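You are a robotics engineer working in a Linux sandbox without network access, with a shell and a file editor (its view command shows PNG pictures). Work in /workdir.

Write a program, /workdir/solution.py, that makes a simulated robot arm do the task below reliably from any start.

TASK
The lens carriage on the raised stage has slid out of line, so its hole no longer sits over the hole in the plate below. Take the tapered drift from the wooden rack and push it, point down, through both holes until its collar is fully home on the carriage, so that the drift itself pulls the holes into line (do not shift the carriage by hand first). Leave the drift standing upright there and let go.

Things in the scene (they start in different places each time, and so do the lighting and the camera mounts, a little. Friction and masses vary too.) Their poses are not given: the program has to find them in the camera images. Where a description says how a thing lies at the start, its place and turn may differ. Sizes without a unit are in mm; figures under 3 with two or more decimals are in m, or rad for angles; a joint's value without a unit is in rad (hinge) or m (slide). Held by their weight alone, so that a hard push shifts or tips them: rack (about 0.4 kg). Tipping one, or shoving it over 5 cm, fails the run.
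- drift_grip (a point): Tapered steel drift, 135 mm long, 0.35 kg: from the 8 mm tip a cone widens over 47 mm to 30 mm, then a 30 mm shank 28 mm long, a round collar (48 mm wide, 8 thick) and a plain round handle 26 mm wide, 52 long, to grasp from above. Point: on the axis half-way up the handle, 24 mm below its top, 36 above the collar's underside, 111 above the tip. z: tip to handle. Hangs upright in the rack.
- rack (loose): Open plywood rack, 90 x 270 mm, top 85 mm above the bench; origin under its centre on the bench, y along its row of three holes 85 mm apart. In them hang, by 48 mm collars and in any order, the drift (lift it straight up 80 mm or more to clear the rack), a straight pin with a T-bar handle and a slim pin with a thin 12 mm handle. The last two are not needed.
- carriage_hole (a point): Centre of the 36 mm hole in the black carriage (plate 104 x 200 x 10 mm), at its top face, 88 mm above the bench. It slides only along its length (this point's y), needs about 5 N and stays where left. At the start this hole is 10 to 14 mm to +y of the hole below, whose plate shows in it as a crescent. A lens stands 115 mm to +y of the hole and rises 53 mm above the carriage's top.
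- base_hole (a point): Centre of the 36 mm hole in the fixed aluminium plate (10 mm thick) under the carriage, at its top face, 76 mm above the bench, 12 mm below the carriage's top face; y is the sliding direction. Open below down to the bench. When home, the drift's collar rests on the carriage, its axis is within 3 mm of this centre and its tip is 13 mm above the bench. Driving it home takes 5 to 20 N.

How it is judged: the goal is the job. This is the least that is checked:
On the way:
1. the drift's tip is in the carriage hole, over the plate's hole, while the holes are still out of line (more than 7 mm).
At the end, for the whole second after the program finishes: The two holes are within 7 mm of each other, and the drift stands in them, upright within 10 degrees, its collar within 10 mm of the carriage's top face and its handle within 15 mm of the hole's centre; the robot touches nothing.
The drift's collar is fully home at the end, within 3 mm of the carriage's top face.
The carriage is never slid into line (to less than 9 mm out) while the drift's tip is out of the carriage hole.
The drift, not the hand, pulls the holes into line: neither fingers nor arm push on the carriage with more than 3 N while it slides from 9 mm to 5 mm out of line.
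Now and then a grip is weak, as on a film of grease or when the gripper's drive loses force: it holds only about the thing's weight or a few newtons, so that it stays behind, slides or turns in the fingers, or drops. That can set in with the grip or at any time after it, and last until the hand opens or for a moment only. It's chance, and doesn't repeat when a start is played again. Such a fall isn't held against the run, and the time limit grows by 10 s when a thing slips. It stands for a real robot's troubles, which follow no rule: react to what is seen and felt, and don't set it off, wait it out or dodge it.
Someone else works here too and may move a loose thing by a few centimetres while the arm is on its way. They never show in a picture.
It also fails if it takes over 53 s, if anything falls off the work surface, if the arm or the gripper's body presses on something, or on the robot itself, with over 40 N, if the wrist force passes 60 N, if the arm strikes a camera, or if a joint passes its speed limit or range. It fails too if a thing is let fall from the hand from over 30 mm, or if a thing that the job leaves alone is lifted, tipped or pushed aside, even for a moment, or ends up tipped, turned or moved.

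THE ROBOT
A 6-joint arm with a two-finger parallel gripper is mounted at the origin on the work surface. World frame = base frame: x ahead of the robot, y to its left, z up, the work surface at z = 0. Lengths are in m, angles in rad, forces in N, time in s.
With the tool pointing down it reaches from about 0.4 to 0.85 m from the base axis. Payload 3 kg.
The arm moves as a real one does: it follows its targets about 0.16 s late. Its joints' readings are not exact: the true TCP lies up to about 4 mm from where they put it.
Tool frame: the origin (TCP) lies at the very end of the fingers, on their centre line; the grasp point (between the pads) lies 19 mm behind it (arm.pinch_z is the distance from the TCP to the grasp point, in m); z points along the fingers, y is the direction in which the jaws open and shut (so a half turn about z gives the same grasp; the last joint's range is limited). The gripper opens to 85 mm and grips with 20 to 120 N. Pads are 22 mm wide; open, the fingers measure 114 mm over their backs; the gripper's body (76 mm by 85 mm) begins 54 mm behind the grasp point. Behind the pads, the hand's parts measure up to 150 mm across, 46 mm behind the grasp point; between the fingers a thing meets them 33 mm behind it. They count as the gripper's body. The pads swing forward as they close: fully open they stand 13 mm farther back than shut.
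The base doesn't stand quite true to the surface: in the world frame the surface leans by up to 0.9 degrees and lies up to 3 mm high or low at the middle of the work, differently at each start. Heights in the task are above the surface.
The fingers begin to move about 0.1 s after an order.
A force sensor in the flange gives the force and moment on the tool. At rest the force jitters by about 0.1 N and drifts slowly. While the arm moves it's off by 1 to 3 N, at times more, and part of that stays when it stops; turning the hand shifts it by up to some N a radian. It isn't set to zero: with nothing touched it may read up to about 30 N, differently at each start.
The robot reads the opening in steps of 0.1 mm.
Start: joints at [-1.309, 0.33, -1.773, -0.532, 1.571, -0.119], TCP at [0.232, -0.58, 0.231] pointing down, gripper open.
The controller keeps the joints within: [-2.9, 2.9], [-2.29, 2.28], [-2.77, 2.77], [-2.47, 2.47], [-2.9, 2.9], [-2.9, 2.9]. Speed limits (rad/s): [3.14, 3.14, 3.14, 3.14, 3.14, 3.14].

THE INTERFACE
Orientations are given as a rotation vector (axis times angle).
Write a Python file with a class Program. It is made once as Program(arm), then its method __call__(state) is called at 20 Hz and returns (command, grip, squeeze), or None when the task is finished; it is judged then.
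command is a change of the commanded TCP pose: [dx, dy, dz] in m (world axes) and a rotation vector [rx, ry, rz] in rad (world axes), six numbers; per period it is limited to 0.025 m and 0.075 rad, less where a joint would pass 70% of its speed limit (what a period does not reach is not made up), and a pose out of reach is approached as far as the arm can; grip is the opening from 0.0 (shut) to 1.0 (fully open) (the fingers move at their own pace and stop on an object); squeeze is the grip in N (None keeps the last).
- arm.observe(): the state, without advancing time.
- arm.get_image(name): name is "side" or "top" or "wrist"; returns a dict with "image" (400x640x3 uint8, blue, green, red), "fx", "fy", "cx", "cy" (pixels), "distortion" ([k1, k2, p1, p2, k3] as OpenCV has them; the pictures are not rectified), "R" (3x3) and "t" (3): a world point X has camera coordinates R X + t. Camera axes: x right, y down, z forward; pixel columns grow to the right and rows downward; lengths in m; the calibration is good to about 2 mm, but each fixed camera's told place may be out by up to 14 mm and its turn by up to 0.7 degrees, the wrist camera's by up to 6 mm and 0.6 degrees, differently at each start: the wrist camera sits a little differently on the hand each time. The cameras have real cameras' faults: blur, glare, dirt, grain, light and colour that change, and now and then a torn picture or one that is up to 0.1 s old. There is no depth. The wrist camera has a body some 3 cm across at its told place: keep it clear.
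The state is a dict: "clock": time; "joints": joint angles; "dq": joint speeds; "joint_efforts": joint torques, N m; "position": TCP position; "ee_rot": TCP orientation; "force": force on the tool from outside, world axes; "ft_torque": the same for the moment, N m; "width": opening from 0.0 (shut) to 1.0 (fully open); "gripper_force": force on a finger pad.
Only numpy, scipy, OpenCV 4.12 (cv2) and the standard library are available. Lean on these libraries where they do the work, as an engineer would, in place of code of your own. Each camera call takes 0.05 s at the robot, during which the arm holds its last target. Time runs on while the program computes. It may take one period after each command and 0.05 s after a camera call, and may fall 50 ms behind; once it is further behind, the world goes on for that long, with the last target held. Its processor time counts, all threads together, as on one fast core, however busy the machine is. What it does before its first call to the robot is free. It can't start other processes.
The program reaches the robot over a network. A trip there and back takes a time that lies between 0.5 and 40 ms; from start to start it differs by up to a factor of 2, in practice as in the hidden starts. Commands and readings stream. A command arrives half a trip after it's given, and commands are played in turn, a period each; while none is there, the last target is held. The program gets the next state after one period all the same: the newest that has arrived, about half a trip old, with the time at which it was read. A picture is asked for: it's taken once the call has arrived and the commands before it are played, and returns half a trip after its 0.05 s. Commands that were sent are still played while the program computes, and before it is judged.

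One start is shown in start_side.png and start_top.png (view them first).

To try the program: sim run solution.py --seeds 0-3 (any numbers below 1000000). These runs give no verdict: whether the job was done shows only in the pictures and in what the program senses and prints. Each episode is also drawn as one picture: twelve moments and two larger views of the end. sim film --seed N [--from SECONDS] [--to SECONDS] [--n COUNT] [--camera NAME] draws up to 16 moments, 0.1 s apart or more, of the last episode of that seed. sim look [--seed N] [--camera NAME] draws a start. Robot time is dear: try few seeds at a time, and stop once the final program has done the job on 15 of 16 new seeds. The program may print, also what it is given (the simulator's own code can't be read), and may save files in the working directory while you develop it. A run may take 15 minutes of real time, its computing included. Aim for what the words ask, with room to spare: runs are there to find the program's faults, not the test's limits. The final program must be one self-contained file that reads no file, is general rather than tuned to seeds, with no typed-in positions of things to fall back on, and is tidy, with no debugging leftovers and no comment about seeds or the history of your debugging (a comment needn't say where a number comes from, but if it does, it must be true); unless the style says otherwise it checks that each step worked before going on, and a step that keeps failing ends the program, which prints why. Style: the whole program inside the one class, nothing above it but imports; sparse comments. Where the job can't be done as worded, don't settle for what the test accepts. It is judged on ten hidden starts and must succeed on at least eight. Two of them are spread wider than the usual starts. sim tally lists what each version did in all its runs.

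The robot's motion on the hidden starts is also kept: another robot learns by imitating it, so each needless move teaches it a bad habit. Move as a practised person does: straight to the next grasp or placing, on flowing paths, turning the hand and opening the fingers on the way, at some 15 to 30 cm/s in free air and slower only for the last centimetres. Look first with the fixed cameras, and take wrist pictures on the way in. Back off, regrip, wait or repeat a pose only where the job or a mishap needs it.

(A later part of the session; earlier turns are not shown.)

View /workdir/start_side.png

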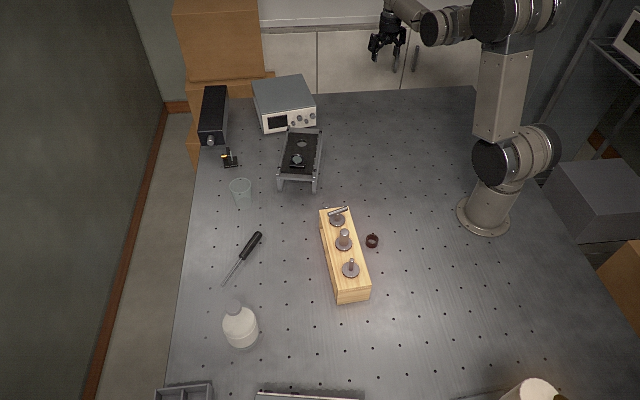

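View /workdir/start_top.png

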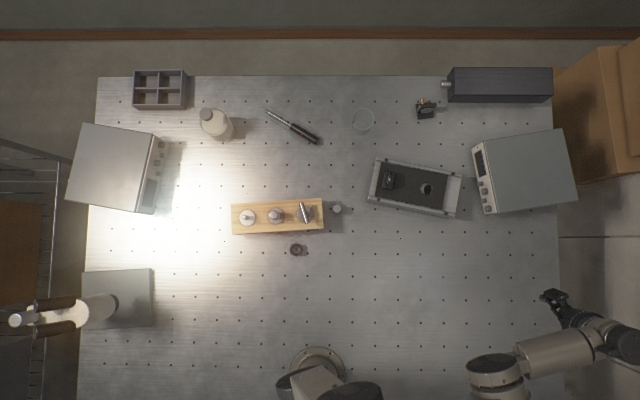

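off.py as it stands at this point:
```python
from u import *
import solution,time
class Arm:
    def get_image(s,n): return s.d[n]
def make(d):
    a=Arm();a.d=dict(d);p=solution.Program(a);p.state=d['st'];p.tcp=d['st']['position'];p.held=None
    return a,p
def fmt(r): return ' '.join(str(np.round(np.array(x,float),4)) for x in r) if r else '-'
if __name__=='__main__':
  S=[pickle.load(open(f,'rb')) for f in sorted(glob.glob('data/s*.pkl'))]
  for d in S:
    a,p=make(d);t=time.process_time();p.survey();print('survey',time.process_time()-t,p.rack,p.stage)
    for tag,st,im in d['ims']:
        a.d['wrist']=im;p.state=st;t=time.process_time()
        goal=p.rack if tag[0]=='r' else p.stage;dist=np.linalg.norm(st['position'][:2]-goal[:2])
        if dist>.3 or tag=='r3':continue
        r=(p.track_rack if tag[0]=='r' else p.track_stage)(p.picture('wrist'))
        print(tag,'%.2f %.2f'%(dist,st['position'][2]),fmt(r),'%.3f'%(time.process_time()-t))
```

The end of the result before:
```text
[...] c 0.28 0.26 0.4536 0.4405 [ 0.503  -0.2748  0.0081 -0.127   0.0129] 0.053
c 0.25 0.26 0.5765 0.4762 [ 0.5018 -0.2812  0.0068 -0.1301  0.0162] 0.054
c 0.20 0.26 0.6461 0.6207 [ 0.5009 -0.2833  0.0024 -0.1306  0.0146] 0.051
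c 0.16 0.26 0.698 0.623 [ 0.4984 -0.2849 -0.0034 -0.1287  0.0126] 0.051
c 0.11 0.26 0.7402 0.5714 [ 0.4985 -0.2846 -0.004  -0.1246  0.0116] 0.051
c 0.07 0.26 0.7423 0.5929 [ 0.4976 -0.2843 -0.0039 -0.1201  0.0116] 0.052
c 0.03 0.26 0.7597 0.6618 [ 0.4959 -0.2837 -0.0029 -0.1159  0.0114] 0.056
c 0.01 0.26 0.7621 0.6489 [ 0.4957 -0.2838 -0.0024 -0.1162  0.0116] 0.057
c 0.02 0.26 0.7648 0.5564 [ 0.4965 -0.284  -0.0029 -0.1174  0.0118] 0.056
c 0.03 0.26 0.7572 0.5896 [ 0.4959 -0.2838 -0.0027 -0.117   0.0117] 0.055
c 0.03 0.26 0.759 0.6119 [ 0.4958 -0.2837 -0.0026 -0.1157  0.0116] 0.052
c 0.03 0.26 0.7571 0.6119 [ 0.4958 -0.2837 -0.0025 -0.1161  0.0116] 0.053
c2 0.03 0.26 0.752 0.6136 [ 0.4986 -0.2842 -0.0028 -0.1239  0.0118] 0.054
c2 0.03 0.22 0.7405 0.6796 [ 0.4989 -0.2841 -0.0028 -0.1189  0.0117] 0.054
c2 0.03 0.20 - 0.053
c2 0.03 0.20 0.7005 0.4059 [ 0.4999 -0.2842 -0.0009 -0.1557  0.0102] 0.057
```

```bash
cd /workdir; cat > viz.py <<'E'
from off import *
class V(solution.Program):
    def fit(s,view,model,sign,start,sigma,reaches,*a,**k):
        r=super().fit(view,model,sign,start,sigma,reaches,*a,**k)
        if len(s.keep)==0: s.keep.append(cv2.resize(np.uint8(255*(view['image']/255.)**.7*(.6+.4*view['free'][...,None])),None,fx=1.5,fy=1.5))
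        im=s.keep[0]
        for x,c in((start,(255,0,0)),(r[0],(0,0,255))):
            for q in s.project(view,model(np.array(x))[:,0]):cv2.circle(im,tuple((q*1.5+.75).astype(int)),1,c,-1)
        return r
    keep=[]
if __name__=='__main__':
  solution.Program=V
  S=[pickle.load(open(f,'rb')) for f in sorted(glob.glob('data/s*.pkl'))];o=[]
  for d in S:
    a,p=make(d);p.survey()
    for tag,st,im in [[i for i in d['ims'] if i[0]=='c'][-1],d['ims'][-1]]:
        a.d['wrist']=im;p.state=st;p.keep=[];print(fmt(p.track_stage(p.picture('wrist'))));o.append(p.keep[0][80:480,120:820])
  cv2.imwrite('m.png',grid(o,3))
E
python3 viz.py
```

View /workdir/m.png

```text
-
0.6811 0.486 [ 0.6126  0.2103 -0.0018 -0.2396  0.014 ]
0.7119 0.5778 [ 0.5175  0.167   0.0037 -0.2931  0.0104]
0.6176 0.5826 [ 0.5187  0.1666  0.0043 -0.2812  0.0101]
0.766 0.6071 [ 0.6068 -0.1953 -0.0001  0.2779  0.0127]
0.7015 0.6121 [ 0.6079 -0.1949  0.0004  0.2656  0.0126]
0.7657 0.65 [ 0.5763 -0.1793 -0.0004  0.0545  0.0096]
0.7318 0.7925 [ 0.5797 -0.1794 -0.0003  0.0509  0.0098]
0.85 0.7941 [ 0.6329  0.2729  0.0007 -0.2425  0.013 ]
0.7837 0.75 [ 0.6329  0.2728  0.0013 -0.2415  0.013 ]
0.7557 0.597 [ 0.4959 -0.2838 -0.0025 -0.1166  0.0116]
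-
```

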